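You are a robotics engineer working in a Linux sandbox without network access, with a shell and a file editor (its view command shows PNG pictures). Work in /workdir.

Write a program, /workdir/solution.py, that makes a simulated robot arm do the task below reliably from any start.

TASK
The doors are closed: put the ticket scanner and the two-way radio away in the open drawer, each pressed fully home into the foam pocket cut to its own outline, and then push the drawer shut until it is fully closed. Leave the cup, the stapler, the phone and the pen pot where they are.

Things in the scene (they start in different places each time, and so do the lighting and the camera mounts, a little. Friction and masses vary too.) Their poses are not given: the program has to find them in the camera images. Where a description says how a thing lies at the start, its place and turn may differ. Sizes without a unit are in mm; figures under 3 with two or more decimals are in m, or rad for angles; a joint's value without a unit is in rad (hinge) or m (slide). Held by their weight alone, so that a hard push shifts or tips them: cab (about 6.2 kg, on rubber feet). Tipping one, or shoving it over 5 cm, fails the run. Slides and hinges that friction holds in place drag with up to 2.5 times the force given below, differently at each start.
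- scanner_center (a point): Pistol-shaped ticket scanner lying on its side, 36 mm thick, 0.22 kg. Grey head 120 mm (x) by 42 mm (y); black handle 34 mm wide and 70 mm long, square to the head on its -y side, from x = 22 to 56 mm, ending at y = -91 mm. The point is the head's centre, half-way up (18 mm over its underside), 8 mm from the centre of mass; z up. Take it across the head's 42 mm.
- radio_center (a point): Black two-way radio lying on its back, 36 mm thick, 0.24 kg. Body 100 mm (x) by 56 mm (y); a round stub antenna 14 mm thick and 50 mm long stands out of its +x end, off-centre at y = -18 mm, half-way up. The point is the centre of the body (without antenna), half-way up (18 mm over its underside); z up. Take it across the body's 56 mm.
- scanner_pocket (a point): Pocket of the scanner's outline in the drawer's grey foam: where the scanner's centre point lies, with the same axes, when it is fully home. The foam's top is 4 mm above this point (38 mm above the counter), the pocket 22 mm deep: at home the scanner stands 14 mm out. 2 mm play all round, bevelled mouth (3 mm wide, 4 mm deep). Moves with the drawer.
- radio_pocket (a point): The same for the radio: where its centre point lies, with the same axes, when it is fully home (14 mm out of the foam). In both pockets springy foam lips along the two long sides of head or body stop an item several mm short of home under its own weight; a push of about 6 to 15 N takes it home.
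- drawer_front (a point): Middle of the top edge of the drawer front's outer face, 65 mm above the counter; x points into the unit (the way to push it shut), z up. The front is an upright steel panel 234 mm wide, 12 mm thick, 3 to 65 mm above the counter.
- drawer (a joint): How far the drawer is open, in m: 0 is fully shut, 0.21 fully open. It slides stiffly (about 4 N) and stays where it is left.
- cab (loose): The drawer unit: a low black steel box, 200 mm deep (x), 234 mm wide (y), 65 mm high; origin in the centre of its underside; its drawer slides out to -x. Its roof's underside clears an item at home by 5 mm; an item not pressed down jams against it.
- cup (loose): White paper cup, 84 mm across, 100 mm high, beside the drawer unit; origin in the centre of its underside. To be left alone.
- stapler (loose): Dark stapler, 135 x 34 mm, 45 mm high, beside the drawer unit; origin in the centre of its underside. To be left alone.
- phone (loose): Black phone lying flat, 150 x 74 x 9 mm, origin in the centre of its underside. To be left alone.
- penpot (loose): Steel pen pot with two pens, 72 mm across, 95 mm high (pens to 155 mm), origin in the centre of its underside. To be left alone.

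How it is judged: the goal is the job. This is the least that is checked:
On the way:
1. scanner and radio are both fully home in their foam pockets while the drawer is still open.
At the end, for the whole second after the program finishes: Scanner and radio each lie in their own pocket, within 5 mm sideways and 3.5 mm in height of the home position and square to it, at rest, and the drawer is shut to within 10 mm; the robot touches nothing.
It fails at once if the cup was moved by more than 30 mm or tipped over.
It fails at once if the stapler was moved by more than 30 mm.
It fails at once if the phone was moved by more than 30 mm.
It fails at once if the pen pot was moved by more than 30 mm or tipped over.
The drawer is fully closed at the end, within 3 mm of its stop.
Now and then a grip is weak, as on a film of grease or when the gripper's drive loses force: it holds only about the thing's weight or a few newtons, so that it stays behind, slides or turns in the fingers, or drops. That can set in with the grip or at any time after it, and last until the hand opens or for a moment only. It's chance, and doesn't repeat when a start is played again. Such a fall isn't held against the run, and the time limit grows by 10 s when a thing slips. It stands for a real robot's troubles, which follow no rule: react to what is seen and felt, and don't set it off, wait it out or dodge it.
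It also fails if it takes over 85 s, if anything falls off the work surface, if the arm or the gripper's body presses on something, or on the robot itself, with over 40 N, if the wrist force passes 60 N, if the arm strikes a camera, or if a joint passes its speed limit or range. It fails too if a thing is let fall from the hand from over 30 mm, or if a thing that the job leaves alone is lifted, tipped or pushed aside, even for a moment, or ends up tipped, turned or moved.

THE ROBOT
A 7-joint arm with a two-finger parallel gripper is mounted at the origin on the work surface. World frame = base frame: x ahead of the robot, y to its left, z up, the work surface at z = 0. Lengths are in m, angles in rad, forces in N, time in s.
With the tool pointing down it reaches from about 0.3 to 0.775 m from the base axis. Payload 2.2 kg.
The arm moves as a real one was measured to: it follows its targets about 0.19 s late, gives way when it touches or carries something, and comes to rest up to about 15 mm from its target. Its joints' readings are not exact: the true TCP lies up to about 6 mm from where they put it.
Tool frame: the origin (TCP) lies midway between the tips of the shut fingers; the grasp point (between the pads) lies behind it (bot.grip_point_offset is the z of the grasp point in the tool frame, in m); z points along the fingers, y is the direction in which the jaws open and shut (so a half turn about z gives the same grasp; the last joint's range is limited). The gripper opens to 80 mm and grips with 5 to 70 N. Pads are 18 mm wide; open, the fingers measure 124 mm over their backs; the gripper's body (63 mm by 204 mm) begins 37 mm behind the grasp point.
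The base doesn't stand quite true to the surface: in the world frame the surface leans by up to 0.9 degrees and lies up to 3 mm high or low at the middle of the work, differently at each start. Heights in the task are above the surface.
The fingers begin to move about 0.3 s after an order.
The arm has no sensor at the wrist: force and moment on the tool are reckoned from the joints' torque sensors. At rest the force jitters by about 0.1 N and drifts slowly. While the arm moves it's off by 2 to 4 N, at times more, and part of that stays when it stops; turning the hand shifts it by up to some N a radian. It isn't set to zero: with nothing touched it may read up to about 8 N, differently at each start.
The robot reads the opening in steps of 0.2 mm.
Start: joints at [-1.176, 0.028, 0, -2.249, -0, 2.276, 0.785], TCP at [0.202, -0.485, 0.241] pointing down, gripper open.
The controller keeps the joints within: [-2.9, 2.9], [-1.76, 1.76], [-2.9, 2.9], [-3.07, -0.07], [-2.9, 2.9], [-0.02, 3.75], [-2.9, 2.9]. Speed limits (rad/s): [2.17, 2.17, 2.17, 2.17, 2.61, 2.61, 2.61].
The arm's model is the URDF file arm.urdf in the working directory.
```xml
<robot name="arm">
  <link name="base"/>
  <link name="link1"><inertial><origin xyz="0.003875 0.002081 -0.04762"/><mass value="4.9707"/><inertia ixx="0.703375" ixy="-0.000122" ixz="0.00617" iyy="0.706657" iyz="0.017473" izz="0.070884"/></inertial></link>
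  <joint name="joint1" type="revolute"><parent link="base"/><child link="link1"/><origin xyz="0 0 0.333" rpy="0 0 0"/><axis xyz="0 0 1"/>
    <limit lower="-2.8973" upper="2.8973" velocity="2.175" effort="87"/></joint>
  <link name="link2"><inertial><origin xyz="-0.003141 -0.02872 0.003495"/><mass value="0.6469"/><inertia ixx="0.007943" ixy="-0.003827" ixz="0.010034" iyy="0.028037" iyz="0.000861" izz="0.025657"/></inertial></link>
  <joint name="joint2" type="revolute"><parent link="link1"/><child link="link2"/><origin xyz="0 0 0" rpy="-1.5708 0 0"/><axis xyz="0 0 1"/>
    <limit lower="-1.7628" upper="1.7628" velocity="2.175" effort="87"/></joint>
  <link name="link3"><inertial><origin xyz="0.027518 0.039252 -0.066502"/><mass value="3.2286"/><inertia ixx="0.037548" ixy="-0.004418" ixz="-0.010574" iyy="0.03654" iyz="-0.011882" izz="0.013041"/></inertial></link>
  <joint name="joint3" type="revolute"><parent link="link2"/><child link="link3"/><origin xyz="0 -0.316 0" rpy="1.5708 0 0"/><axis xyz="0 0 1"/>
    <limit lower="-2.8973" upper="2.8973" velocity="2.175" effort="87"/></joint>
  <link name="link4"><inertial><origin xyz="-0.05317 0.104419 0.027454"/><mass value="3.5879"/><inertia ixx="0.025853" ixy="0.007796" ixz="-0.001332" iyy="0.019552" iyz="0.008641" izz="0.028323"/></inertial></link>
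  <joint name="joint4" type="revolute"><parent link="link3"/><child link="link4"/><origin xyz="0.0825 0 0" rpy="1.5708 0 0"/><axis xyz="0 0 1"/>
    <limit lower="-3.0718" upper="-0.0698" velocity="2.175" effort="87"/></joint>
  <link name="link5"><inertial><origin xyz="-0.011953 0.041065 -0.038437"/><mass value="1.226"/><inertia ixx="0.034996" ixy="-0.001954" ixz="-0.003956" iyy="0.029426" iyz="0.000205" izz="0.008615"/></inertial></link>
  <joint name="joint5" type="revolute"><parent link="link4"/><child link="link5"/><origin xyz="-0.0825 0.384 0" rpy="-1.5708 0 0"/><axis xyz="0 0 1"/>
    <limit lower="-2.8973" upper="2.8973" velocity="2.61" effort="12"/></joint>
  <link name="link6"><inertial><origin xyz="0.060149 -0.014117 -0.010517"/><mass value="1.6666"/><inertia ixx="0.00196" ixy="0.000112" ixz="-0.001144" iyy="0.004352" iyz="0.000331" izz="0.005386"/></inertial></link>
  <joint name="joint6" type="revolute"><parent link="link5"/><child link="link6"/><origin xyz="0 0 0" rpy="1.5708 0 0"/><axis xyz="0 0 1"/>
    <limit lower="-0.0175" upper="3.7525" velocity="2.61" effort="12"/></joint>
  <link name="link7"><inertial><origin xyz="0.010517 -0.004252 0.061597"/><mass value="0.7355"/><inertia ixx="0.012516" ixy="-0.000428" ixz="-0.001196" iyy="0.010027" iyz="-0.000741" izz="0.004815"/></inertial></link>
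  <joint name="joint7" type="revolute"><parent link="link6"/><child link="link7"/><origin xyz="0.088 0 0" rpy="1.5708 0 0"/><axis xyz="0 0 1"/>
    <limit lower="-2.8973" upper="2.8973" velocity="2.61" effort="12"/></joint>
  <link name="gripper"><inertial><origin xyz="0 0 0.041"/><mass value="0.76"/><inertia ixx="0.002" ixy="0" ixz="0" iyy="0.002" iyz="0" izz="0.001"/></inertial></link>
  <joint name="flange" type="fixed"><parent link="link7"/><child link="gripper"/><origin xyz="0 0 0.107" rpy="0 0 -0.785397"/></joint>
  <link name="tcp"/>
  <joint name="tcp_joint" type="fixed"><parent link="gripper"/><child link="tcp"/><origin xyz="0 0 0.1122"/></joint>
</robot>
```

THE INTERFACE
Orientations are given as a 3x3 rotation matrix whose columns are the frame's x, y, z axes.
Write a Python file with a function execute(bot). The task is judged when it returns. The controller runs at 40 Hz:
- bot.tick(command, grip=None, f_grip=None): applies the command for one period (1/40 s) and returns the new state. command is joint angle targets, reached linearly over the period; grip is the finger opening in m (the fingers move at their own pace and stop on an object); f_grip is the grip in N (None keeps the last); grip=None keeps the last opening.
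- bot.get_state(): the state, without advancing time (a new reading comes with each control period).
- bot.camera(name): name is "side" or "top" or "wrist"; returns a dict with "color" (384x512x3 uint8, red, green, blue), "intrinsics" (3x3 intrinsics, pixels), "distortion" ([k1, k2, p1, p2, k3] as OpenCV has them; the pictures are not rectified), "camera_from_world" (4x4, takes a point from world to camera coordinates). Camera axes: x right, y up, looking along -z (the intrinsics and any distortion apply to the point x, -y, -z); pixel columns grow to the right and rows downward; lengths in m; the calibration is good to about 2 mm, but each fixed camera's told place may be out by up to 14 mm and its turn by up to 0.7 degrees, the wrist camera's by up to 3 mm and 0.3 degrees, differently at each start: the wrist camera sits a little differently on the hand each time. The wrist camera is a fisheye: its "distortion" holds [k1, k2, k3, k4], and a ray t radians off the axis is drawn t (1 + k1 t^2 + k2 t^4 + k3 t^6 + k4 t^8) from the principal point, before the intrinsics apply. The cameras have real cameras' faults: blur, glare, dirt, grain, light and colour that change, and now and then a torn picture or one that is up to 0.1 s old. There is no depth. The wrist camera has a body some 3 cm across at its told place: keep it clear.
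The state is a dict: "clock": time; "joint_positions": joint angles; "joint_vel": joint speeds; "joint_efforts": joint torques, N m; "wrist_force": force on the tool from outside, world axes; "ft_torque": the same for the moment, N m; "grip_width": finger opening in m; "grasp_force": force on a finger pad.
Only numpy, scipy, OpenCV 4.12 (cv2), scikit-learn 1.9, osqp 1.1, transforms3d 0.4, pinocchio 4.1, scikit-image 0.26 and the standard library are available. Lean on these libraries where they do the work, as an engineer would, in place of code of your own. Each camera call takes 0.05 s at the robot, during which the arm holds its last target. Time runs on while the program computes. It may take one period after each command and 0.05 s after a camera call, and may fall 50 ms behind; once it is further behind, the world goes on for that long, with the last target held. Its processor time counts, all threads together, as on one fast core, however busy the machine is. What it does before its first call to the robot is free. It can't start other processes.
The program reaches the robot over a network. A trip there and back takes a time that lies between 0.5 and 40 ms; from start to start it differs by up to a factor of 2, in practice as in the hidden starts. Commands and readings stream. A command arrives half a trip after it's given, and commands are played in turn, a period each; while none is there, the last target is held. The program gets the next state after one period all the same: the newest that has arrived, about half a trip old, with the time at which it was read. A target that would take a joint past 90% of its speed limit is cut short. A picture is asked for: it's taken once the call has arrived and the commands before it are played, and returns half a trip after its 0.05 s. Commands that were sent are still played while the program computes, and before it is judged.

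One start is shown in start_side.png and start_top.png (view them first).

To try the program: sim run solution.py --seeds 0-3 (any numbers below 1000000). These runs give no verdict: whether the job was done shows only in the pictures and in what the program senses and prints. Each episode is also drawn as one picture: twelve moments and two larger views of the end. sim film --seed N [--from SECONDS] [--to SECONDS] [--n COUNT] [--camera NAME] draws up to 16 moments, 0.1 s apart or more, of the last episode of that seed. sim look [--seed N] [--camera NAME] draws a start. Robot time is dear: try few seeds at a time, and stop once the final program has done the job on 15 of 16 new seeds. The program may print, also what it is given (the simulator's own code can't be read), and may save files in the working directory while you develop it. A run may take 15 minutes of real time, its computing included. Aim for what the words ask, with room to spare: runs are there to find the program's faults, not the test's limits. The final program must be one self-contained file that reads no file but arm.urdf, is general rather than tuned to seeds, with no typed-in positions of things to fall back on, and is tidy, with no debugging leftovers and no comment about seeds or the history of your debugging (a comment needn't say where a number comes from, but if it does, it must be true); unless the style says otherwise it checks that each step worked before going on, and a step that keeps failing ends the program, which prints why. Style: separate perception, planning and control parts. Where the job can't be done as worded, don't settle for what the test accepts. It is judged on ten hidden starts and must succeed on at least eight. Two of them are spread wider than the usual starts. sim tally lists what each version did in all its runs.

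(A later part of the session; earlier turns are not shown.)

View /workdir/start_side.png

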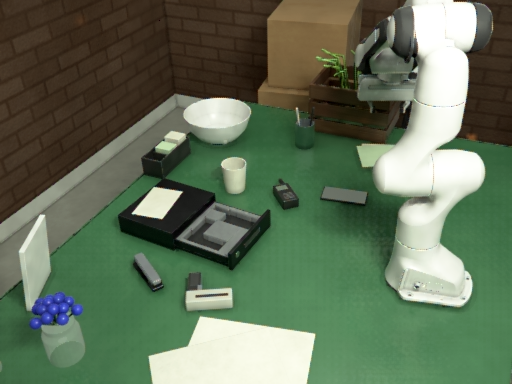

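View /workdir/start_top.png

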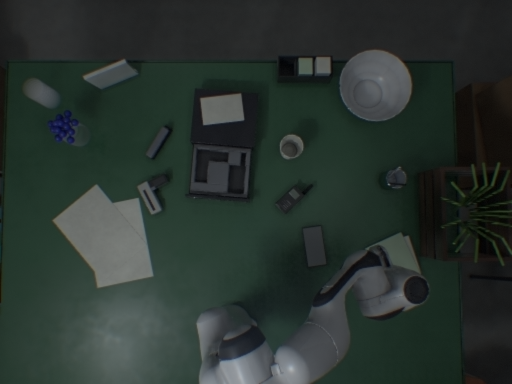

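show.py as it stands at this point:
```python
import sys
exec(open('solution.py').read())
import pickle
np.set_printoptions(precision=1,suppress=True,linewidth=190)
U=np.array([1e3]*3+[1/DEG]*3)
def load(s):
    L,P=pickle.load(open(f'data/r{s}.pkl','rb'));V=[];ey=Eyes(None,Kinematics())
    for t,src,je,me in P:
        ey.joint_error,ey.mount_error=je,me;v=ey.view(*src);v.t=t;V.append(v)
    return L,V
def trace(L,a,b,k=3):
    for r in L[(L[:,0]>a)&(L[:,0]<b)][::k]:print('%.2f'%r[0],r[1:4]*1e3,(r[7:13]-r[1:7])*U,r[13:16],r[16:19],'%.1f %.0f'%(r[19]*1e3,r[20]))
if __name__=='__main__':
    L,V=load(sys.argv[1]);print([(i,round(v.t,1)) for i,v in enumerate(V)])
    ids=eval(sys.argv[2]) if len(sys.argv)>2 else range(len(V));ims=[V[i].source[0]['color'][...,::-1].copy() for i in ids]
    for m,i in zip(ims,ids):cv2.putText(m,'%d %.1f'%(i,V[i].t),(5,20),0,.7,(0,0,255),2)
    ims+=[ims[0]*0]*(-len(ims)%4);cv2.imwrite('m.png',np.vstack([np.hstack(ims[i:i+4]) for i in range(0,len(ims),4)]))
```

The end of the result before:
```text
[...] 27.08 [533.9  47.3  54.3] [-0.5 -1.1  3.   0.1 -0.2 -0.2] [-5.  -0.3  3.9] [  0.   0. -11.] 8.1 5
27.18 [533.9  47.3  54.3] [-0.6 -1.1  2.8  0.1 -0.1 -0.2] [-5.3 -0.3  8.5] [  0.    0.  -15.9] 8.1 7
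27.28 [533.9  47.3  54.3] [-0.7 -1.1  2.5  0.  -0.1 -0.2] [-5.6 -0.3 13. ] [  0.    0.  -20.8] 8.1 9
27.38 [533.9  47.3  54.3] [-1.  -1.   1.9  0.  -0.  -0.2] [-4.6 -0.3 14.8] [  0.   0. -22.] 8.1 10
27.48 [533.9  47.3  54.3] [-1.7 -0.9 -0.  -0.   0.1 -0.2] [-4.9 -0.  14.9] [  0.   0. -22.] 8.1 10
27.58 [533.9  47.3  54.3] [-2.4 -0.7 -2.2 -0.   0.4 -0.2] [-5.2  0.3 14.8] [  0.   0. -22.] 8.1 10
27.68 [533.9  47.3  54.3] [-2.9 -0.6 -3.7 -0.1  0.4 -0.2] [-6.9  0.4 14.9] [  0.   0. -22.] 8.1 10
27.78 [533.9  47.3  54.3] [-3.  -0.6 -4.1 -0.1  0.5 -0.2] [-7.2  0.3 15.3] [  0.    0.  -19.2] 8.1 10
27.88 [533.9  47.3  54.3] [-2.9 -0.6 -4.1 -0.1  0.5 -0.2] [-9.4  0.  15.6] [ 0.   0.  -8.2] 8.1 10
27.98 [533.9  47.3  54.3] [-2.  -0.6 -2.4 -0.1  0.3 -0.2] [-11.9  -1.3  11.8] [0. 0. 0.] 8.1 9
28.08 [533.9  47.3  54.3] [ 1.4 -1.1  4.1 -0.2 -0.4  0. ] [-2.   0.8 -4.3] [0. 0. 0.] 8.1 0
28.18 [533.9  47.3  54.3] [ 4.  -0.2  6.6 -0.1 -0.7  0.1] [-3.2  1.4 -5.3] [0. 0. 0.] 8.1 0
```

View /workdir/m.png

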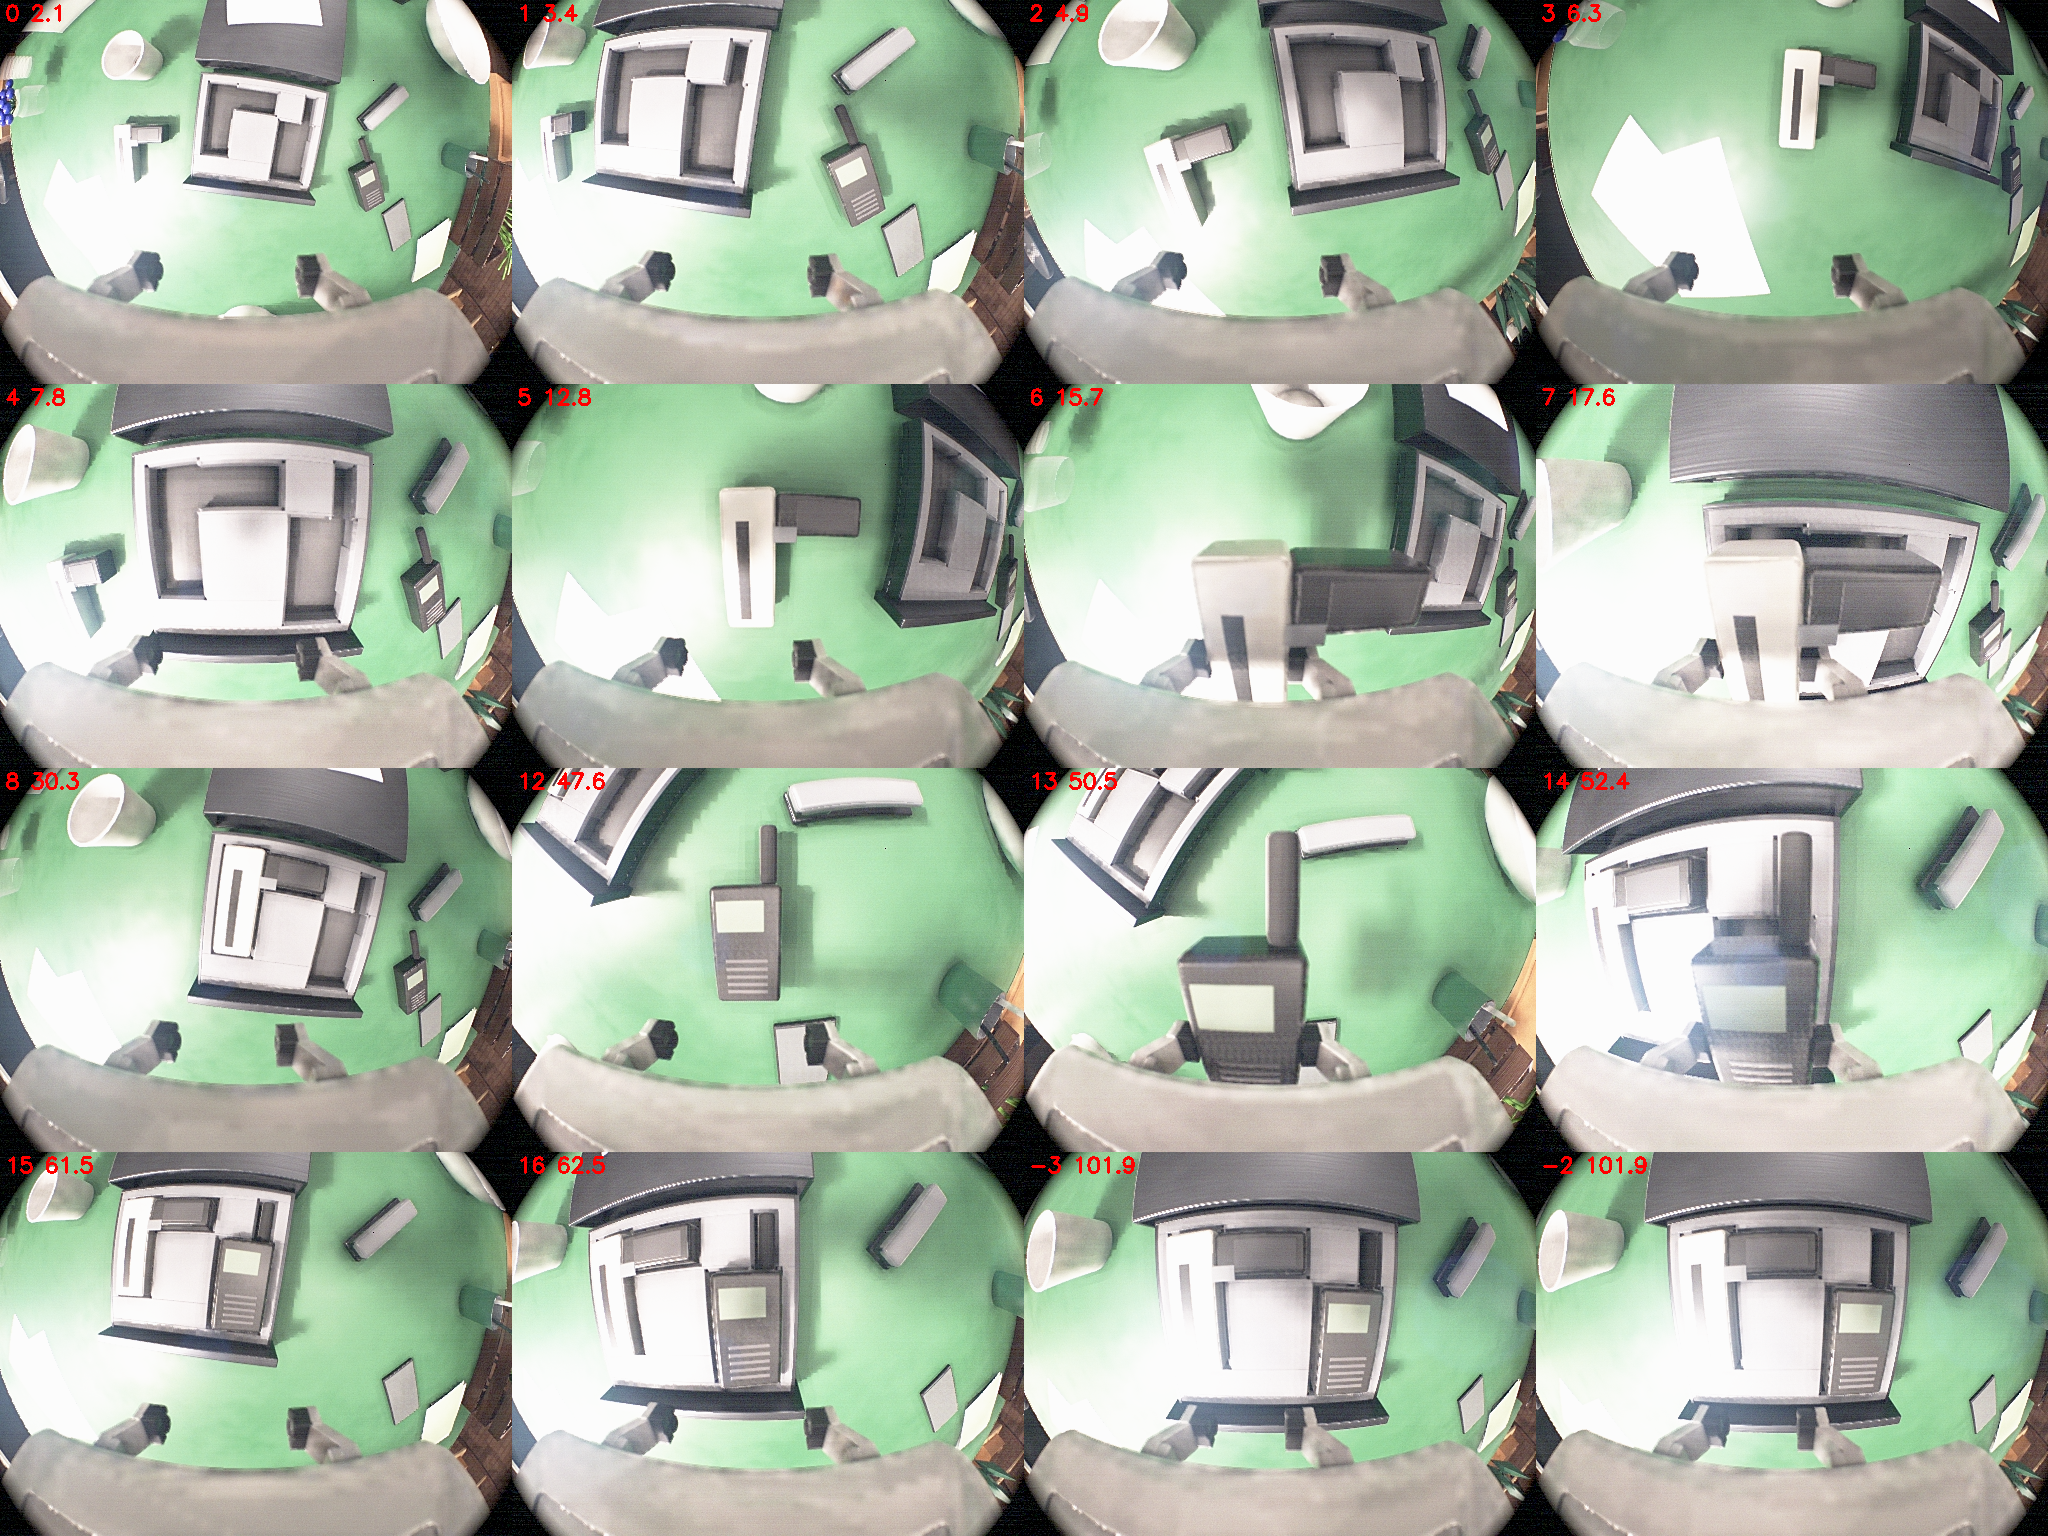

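```bash
cd /workdir; sim film --seed 0 --from 53.5 --to 60 --n 16 --camera side; sim film --seed 0 --from 53.5 --to 60 --n 16 --camera wrist; python3 -c "
from show import *
L,V=load(0);trace(L,53.2,59.6,3); trace(L,9,11,3)"; ls -t pics | head -2
```

```text
picture: /workdir/pics/part_0_0.png
picture: /workdir/pics/part_1_0.png
53.23 [517.6 -83.4  67.3] [-0.3 -0.3  1.2 -0.  -0.1 -0. ] [-2.1  1.  -8.2] [0. 0. 0.] 55.6 60
53.30 [517.6 -83.4  64.7] [-0.4 -0.3  3.3 -0.  -0.  -0. ] [-2.1  1.  -7.9] [0. 0. 0.] 55.6 60
53.38 [517.6 -83.4  60.7] [-0.5 -0.3  5.4 -0.   0.1 -0. ] [-2.6  1.4 -8. ] [0. 0. 0.] 55.6 60
53.45 [517.6 -83.4  55.9] [-0.4 -0.3  6.8 -0.1  0.2 -0. ] [-2.9  1.7 -6.8] [0. 0. 0.] 55.6 60
53.52 [517.6 -83.4  51.2] [-0.2 -0.3  7.  -0.   0.1  0. ] [-2.6  1.5 -6.7] [0. 0. 0.] 55.6 60
53.60 [517.6 -83.4  47.4] [ 0.  -0.3  5.7 -0.   0.1  0. ] [-2.6  1.7 -8.3] [0. 0. 0.] 55.6 60
53.67 [517.6 -83.4  45.1] [ 0.2  0.1  3.5 -0.   0.1  0. ] [-2.4  2.4 -7.9] [0. 0. 0.] 55.6 60
53.75 [517.6 -83.4  44.4] [ 0.6  0.3  2.2  0.  -0.   0. ] [-4.5  0.1 -4.3] [0. 0. 0.] 55.6 60
53.83 [517.6 -83.4  44.3] [ 0.6  0.3  2.2  0.  -0.1  0. ] [-5.2  0.2 -5. ] [0. 0. 0.] 55.6 60
53.90 [517.6 -83.4  44.3] [ 0.6  0.3  2.2  0.  -0.1  0. ] [-5.3  0.3 -4.7] [0. 0. 0.] 55.6 60
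53.98 [517.6 -83.4  44.2] [ 0.6  0.3  2.3  0.  -0.1  0. ] [-5.2  0.1 -4.9] [0. 0. 0.] 55.6 60
54.05 [517.6 -83.4  43. ] [ 0.5  0.3  3.4  0.  -0.   0. ] [-3.9  0.2 -3.1] [0. 0. 0.] 55.6 60
54.12 [517.6 -83.4  41.2] [ 0.5  0.3  4.2  0.  -0.1  0. ] [-3.1  0.3 -2.2] [0. 0. 0.] 55.6 60
54.20 [517.6 -83.4  40.4] [ 0.6  0.2  3.5  0.  -0.2  0. ] [-3.2  0.7 -1.9] [0. 0. 0.] 55.6 60
54.27 [517.6 -83.4  40.3] [ 0.7  0.2  2.4  0.  -0.2 -0. ] [-3.2  0.7 -1.6] [ 0.   0.  -2.4] 55.6 60
54.35 [517.6 -83.4  40.3] [ 0.7  0.2  2.3  0.  -0.2 -0. ] [-3.5  0.9 -1.5] [ 0.   0.  -6.1] 55.6 60
54.42 [517.6 -83.4  40.3] [ 0.5  0.2  2.1  0.  -0.2 -0. ] [-2.5  1.   2.3] [ 0.   0.  -9.8] 55.6 62
54.50 [517.6 -83.4  40.3] [ 0.4  0.2  1.9  0.  -0.2 -0. ] [-2.3  1.1  5. ] [  0.    0.  -13.4] 55.6 63
54.58 [517.6 -83.4  40.3] [ 0.4  0.2  1.8  0.  -0.1 -0. ] [-2.6  0.9  8.2] [  0.    0.  -17.1] 55.6 65
54.65 [517.6 -83.4  40.3] [ 0.3  0.2  1.6  0.  -0.1 -0. ] [-2.8  0.8 11.9] [  0.    0.  -20.8] 55.6 67
54.73 [517.6 -83.4  40.3] [ 0.1  0.3  1.2  0.  -0.1 -0. ] [-2.2  1.1 12.8] [  0.   0. -22.] 55.6 67
54.80 [517.6 -83.4  40.3] [-0.1  0.3  0.2  0.   0.  -0. ] [-2.3  1.2 13.3] [  0.   0. -22.] 55.6 69
54.88 [517.6 -83.4  40.3] [-0.5  0.4 -1.3  0.   0.2  0. ] [-2.   1.7 12.9] [  0.   0. -22.] 55.6 68
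54.95 [517.6 -83.4  40.3] [-0.9  0.4 -2.7  0.   0.3  0. ] [-2.6  2.1 12.3] [  0.   0. -22.] 55.6 69
55.02 [517.6 -83.4  40.3] [-1.1  0.4 -3.6  0.   0.3 -0. ] [-3.7  2.5 12.7] [  0.   0. -22.] 55.6 70
55.10 [517.6 -83.4  40.3] [-1.2  0.5 -4.1  0.   0.3 -0. ] [-2.9  2.8 12.1] [  0.   0. -22.] 55.6 70
55.17 [517.6 -83.4  40.3] [-1.2  0.5 -4.1  0.   0.3 -0. ] [-3.5  2.8 13.7] [  0.    0.  -16.5] 55.6 70
55.25 [517.6 -83.4  40.3] [-1.1  0.4 -4.   0.   0.3 -0. ] [-4.8  3.3 13. ] [ 0.   0.  -8.2] 55.6 70
55.33 [517.6 -83.4  40.3] [-0.6  0.4 -3.2  0.   0.2 -0. ] [-9.6  3.9 11.4] [0. 0. 0.] 55.6 70
55.40 [517.6 -83.4  40.3] [ 0.1  0.2 -0.6  0.  -0.  -0. ] [-10.3   3.9   7.8] [0. 0. 0.] 55.6 68
55.48 [517.6 -83.4  40.3] [ 1.   0.1  3.5 -0.  -0.3  0. ] [-4.3  2.6 -6.9] [0. 0. 0.] 55.6 60
55.55 [517.6 -83.4  40.3] [ 0.9  0.2  3.8 -0.1 -0.2  0. ] [-2.9  2.1 -2.9] [0. 0. 0.] 55.6 60
55.62 [517.6 -83.4  40.3] [ 0.8  0.2  3.5 -0.1 -0.2  0. ] [-3.   1.8 -2.7] [0. 0. 0.] 55.6 60
55.70 [517.6 -83.4  40.3] [ 0.4  0.2  2.3 -0.1 -0.1  0. ] [-3.   4.9 -1.1] [0. 0. 0.] 59.1 3
55.77 [517.6 -83.4  40.3] [ 0.9  3.2  2.1  0.2 -0.1  0.1] [-7.2  7.6  5.9] [0. 0. 0.] 65.6 6
55.85 [517.6 -83.4  40.3] [ 1.2  4.9  2.2  0.4 -0.1  0.1] [-8.3  5.9  5.7] [0. 0. 0.] 69.1 6
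55.92 [517.6 -83.4  42. ] [ 1.2  5.2  0.5  0.4 -0.1  0.1] [-8.1  8.2  5.6] [0. 0. 0.] 69.8 6
56.00 [517.6 -83.4  49.5] [ 1.4  5.1 -6.5  0.4 -0.1  0.1] [-2.8  1.7 -6.2] [0. 0. 0.] 70.0 0
56.08 [517.6 -83.4  60.5] [  1.3   2.3 -14.6   0.2  -0.1   0.1] [-3.   2.3 -7.3] [0. 0. 0.] 70.0 0
56.15 [517.6 -83.4  69. ] [  0.9  -1.2 -16.7  -0.2  -0.    0. ] [-3.2  1.  -7.7] [0. 0. 0.] 70.0 0
56.23 [517.6 -83.4  71.6] [  0.8  -3.7 -12.5  -0.5   0.1   0.1] [-3.6  0.6 -7.3] [0. 0. 0.] 70.0 0
56.30 [517.6 -83.4  71.6] [ 0.9 -4.3 -8.9 -0.5  0.2  0.1] [-2.9  1.2 -7.3] [0. 0. 0.] 70.0 0
56.38 [517.1 -83.8  71.6] [ 1.4 -3.2 -7.9 -0.3  0.   0.2] [-2.7  0.8 -7.9] [0. 0. 0.] 70.0 0
56.45 [516.5 -84.3  71.6] [ 1.6 -1.6 -6.7 -0.  -0.1  0.3] [-2.6  0.9 -7.6] [0. 0. 0.] 70.0 0
56.52 [516.2 -84.5  71.6] [ 0.8 -0.7 -5.6 -0.   0.1  0.4] [-1.7  0.9 -7. ] [0. 0. 0.] 70.0 0
56.60 [516.2 -84.5  71.6] [-0.2 -0.5 -4.7 -0.1  0.3  0.3] [-1.7  1.3 -6.4] [0. 0. 0.] 68.5 0
56.67 [516.2 -84.5  71.6] [-0.9 -0.5 -4.2 -0.1  0.3  0.3] [-2.   1.5 -6.3] [0. 0. 0.] 62.3 0
56.75 [516.2 -84.5  71.6] [-1.3 -0.4 -4.  -0.1  0.3  0.2] [-2.1  1.5 -6.1] [0. 0. 0.] 55.2 0
56.83 [516.2 -84.5  71.6] [-1.5 -0.4 -3.9 -0.1  0.3  0.2] [-2.3  1.3 -6. ] [0. 0. 0.] 47.7 0
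56.90 [516.2 -84.5  71.6] [-1.4 -0.5 -3.7 -0.1  0.3  0.2] [-2.3  1.2 -5.8] [0. 0. 0.] 40.1 0
56.98 [516.2 -84.5  71.6] [-1.2 -0.5 -3.3 -0.1  0.3  0.1] [-2.4  1.4 -5.9] [0. 0. 0.] 32.7 0
57.05 [516.2 -84.5  71.6] [-0.9 -0.6 -2.7 -0.1  0.2  0.1] [-2.6  1.6 -6. ] [0. 0. 0.] 25.3 0
57.12 [516.2 -84.5  71.6] [-0.6 -0.6 -2.1 -0.1  0.2  0.1] [-2.7  1.6 -5.7] [0. 0. 0.] 17.7 0
57.20 [516.2 -84.5  71.6] [-0.3 -0.7 -1.5 -0.1  0.1  0. ] [-2.7  1.4 -5.6] [0. 0. 0.] 10.7 0
57.27 [516.2 -84.5  71.6] [-0.1 -0.7 -1.1 -0.   0.   0. ] [-3.   1.6 -5.8] [0. 0. 0.] 8.5 0
57.35 [516.2 -84.5  70.8] [ 0.  -0.6  0.  -0.   0.   0. ] [-3.   1.6 -5.7] [0. 0. 0.] 8.1 0
57.42 [516.2 -84.5  68. ] [-0.  -0.4  2.7 -0.   0.   0. ] [-3.1  1.6 -5.4] [0. 0. 0.] 8.1 0
57.50 [516.2 -84.5  63.5] [-0.6 -0.2  5.8 -0.   0.2  0. ] [-2.4  1.8 -4.9] [0. 0. 0.] 8.1 0
57.58 [516.2 -84.5  58.7] [-1.3 -0.1  7.7 -0.   0.3  0. ] [-2.3  1.4 -4.1] [0. 0. 0.] 8.1 0
57.65 [516.2 -84.5  54.9] [-1.7 -0.1  7.3 -0.   0.3  0. ] [-3.1  1.  -4.1] [0. 0. 0.] 8.1 0
57.73 [516.2 -84.5  52.9] [-1.7 -0.2  5.5 -0.   0.1 -0. ] [-3.6  1.1 -0.8] [0. 0. 0.] 8.1 2
57.80 [516.2 -84.5  52.6] [-1.5 -0.2  3.9 -0.   0.  -0. ] [-3.7  1.7 -2.2] [0. 0. 0.] 8.1 1
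57.88 [516.2 -84.5  52.6] [-1.5 -0.1  3.7 -0.   0.  -0. ] [-5.8  1.5  1.3] [0. 0. 0.] 8.1 3
57.95 [516.2 -84.5  52.6] [-1.5 -0.   3.7 -0.   0.  -0. ] [-5.8  1.7  1.4] [ 0.   0.  -1.2] 8.1 3
58.02 [516.2 -84.5  52.6] [-1.5 -0.   3.7 -0.   0.  -0. ] [-6.   1.7  1.4] [ 0.   0.  -4.9] 8.1 3
58.10 [516.2 -84.5  52.6] [-1.5 -0.   3.6 -0.   0.  -0. ] [-6.1  1.7  4.1] [ 0.   0.  -8.6] 8.1 4
58.17 [516.2 -84.5  52.6] [-1.6 -0.   3.4 -0.   0.  -0. ] [-6.5  1.5  7.5] [  0.    0.  -12.2] 8.1 6
58.25 [516.2 -84.5  52.6] [-1.7 -0.   3.3 -0.   0.1 -0. ] [-6.8  1.8 10.5] [  0.    0.  -15.9] 8.1 7
58.33 [516.2 -84.5  52.6] [-1.8  0.   3.1 -0.   0.1 -0. ] [-6.9  1.6 14. ] [  0.    0.  -19.6] 8.1 9
58.40 [516.2 -84.5  52.6] [-2.   0.   2.7 -0.   0.1 -0. ] [-6.1  1.5 14.9] [  0.   0. -22.] 8.1 9
58.48 [516.2 -84.5  52.6] [-2.5  0.1  1.4 -0.   0.2 -0. ] [-5.9  1.7 15.7] [  0.   0. -22.] 8.1 10
58.55 [516.2 -84.5  52.6] [-3.2  0.2 -0.9 -0.   0.3 -0. ] [-6.1  2.6 15.2] [  0.   0. -22.] 8.1 10
58.62 [516.2 -84.5  52.6] [-4.   0.4 -3.2 -0.   0.5 -0. ] [-6.5  2.5 14.2] [  0.   0. -22.] 8.1 9
58.70 [516.2 -84.5  52.6] [-4.6  0.5 -5.1 -0.   0.6 -0. ] [-6.3  2.5 13.9] [  0.   0. -22.] 8.1 9
58.77 [516.2 -84.5  52.6] [-5.   0.5 -6.3 -0.   0.7 -0. ] [-6.9  2.8 13.7] [  0.   0. -22.] 8.1 9
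58.85 [516.2 -84.5  52.6] [-5.2  0.6 -6.8 -0.   0.7 -0. ] [-7.3  3.5 13.7] [  0.    0.  -19.2] 8.1 10
58.92 [516.2 -84.5  52.6] [-5.1  0.6 -6.8 -0.   0.7 -0. ] [-9.1  3.6 15. ] [  0.   0. -11.] 8.1 10
59.00 [516.2 -84.5  52.6] [-4.7  0.5 -6.4 -0.   0.7 -0. ] [-11.5   3.8  12.7] [ 0.   0.  -2.8] 8.1 9
59.08 [516.2 -84.5  52.6] [-3.3  0.3 -4.1 -0.   0.4 -0. ] [-11.3   3.7   9.8] [0. 0. 0.] 8.1 9
59.15 [516.2 -84.5  52.6] [ 0.2 -0.3  1.6 -0.  -0.2 -0. ] [-9.8  3.   7.8] [0. 0. 0.] 8.1 8
59.23 [516.2 -84.5  52.6] [ 4.6 -0.8  8.1  0.  -1.  -0. ] [-2.5  1.9 -5. ] [0. 0. 0.] 8.1 0
59.30 [516.2 -84.5  52.6] [ 6.7 -0.6  8.8  0.1 -1.1 -0. ] [-2.3  2.4 -5.2] [0. 0. 0.] 8.1 0
59.38 [516.2 -84.5  52.6] [ 5.4  0.   5.5  0.1 -0.8  0. ] [-1.5  2.7 -5. ] [0. 0. 0.] 9.6 0
59.45 [516.2 -84.5  52.6] [ 4.5  1.2  3.1  0.2 -0.6  0. ] [-4.7  7.2  7.8] [0. 0. 0.] 15.7 7
59.52 [516.2 -84.5  52.6] [ 5.2  4.2  3.7  0.4 -0.6  0.2] [-3.5  7.1  2.5] [0. 0. 0.] 22.9 4
9.01 [522.7 -14.   51.6] [-0.1 -1.1  3.6  0.3  0.  -0.3] [-2.7  1.9 -4.2] [0. 0. 0.] 32.7 0
9.08 [522.7 -14.   47.5] [-0.2 -1.2  5.7  0.3 -0.  -0.3] [-3.3  1.6 -4.3] [0. 0. 0.] 25.3 0
9.16 [522.7 -14.   43.6] [-0.2 -1.2  6.2  0.3 -0.1 -0.2] [-2.6  2.  -4.4] [0. 0. 0.] 21.1 0
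9.23 [522.7 -14.   40.9] [-0.1 -1.2  5.   0.2 -0.1 -0.2] [-3.   1.6 -4.2] [0. 0. 0.] 20.3 0
9.31 [522.7 -14.   39.9] [-0.  -1.2  2.8  0.2 -0.1 -0.2] [-10.6   2.2  17.2] [0. 0. 0.] 20.1 12
9.38 [522.7 -14.   39.8] [ 0.4 -1.2  3.1  0.1 -0.1 -0.1] [-3.8  1.8 -1.8] [0. 0. 0.] 20.1 1
9.46 [522.7 -14.   39.8] [ 0.4 -1.2  3.1  0.1 -0.1 -0.1] [-4.   1.5 -1. ] [0. 0. 0.] 20.1 2
9.53 [522.7 -14.   40.2] [ 0.4 -1.2  2.7  0.  -0.1 -0.1] [-3.5  1.3 -1. ] [0. 0. 0.] 20.1 2
9.61 [522.7 -14.   41.2] [ 0.4 -1.2  1.7  0.  -0.1 -0.1] [-3.5  1.3 -0.9] [0. 0. 0.] 20.1 2
9.68 [522.7 -14.   41.9] [ 0.4 -1.2  1.   0.  -0.1 -0.1] [-3.4  1.2 -0.9] [0. 0. 0.] 20.1 2
9.76 [522.7 -14.   41.9] [ 0.4 -1.2  1.  -0.  -0.1 -0.1] [-3.4  0.9 -0.7] [ 0.   0.  -1.2] 20.1 2
9.83 [522.7 -14.   41.9] [ 0.4 -1.2  0.9 -0.  -0.1 -0.1] [-3.3  0.8 -0.4] [ 0.   0.  -4.9] 20.1 2
9.91 [522.7 -14.   41.9] [ 0.3 -1.2  0.9 -0.  -0.1 -0.1] [-3.4  0.7  1.1] [ 0.   0.  -8.6] 20.1 2
9.98 [522.7 -14.   41.9] [ 0.2 -1.2  0.7 -0.  -0.1 -0.1] [-3.4  0.6  4.5] [  0.    0.  -12.2] 20.1 4
10.06 [522.7 -14.   41.9] [ 0.2 -1.2  0.6 -0.  -0.1 -0.1] [-3.4  0.7  8. ] [  0.    0.  -15.9] 20.1 6
10.13 [522.7 -14.   41.9] [ 0.1 -1.1  0.4 -0.  -0.  -0.1] [-3.6  0.4 11.4] [  0.    0.  -19.6] 20.1 8
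10.21 [522.7 -14.   41.9] [-0.  -1.1  0.3 -0.  -0.  -0.1] [-3.9  0.5 14.6] [  0.   0. -22.] 20.1 9
10.28 [522.7 -14.   41.9] [-0.2 -1.1  0.  -0.  -0.  -0.1] [-2.2  0.3 15.4] [  0.   0. -22.] 20.1 10
10.36 [522.7 -14.   41.9] [-0.3 -1.1 -0.4 -0.   0.  -0.1] [-1.2 -0.1 15.1] [  0.   0. -22.] 20.1 9
10.43 [522.7 -14.   41.9] [-0.4 -1.1 -0.9 -0.   0.1 -0.1] [-1.1 -0.  14.7] [  0.   0. -22.] 20.1 9
10.51 [522.7 -14.   41.9] [-0.5 -1.  -1.3 -0.   0.1 -0.1] [-1.1  0.3 14.8] [  0.   0. -22.] 20.1 9
10.58 [522.7 -14.   41.9] [-0.6 -1.  -1.4 -0.   0.1 -0.1] [-1.3  0.1 14.9] [  0.   0. -22.] 20.1 9
10.66 [522.7 -14.   41.9] [-0.6 -1.  -1.4 -0.   0.1 -0.1] [-1.5 -0.  15.5] [  0.    0.  -19.2] 20.1 10
10.73 [522.7 -14.   41.9] [-0.5 -1.  -1.4 -0.   0.1 -0.1] [-2.4  0.  15.2] [  0.   0. -11.] 20.1 10
10.81 [522.7 -14.   41.9] [-0.3 -1.  -1.1 -0.1  0.1 -0.1] [-5.4  0.  14. ] [ 0.   0.  -2.8] 20.1 9
10.88 [522.7 -14.   42.3] [ 0.6 -1.   0.4 -0.1 -0.1 -0. ] [-5.4  0.1  0.2] [0. 0. 0.] 20.1 2
10.96 [522.7 -14.   46.4] [ 0.9 -0.1 -3.1 -0.1 -0.2  0.1] [-2.7  1.7 -5.7] [0. 0. 0.] 20.1 0
part_1_0.png
part_0_0.png
```

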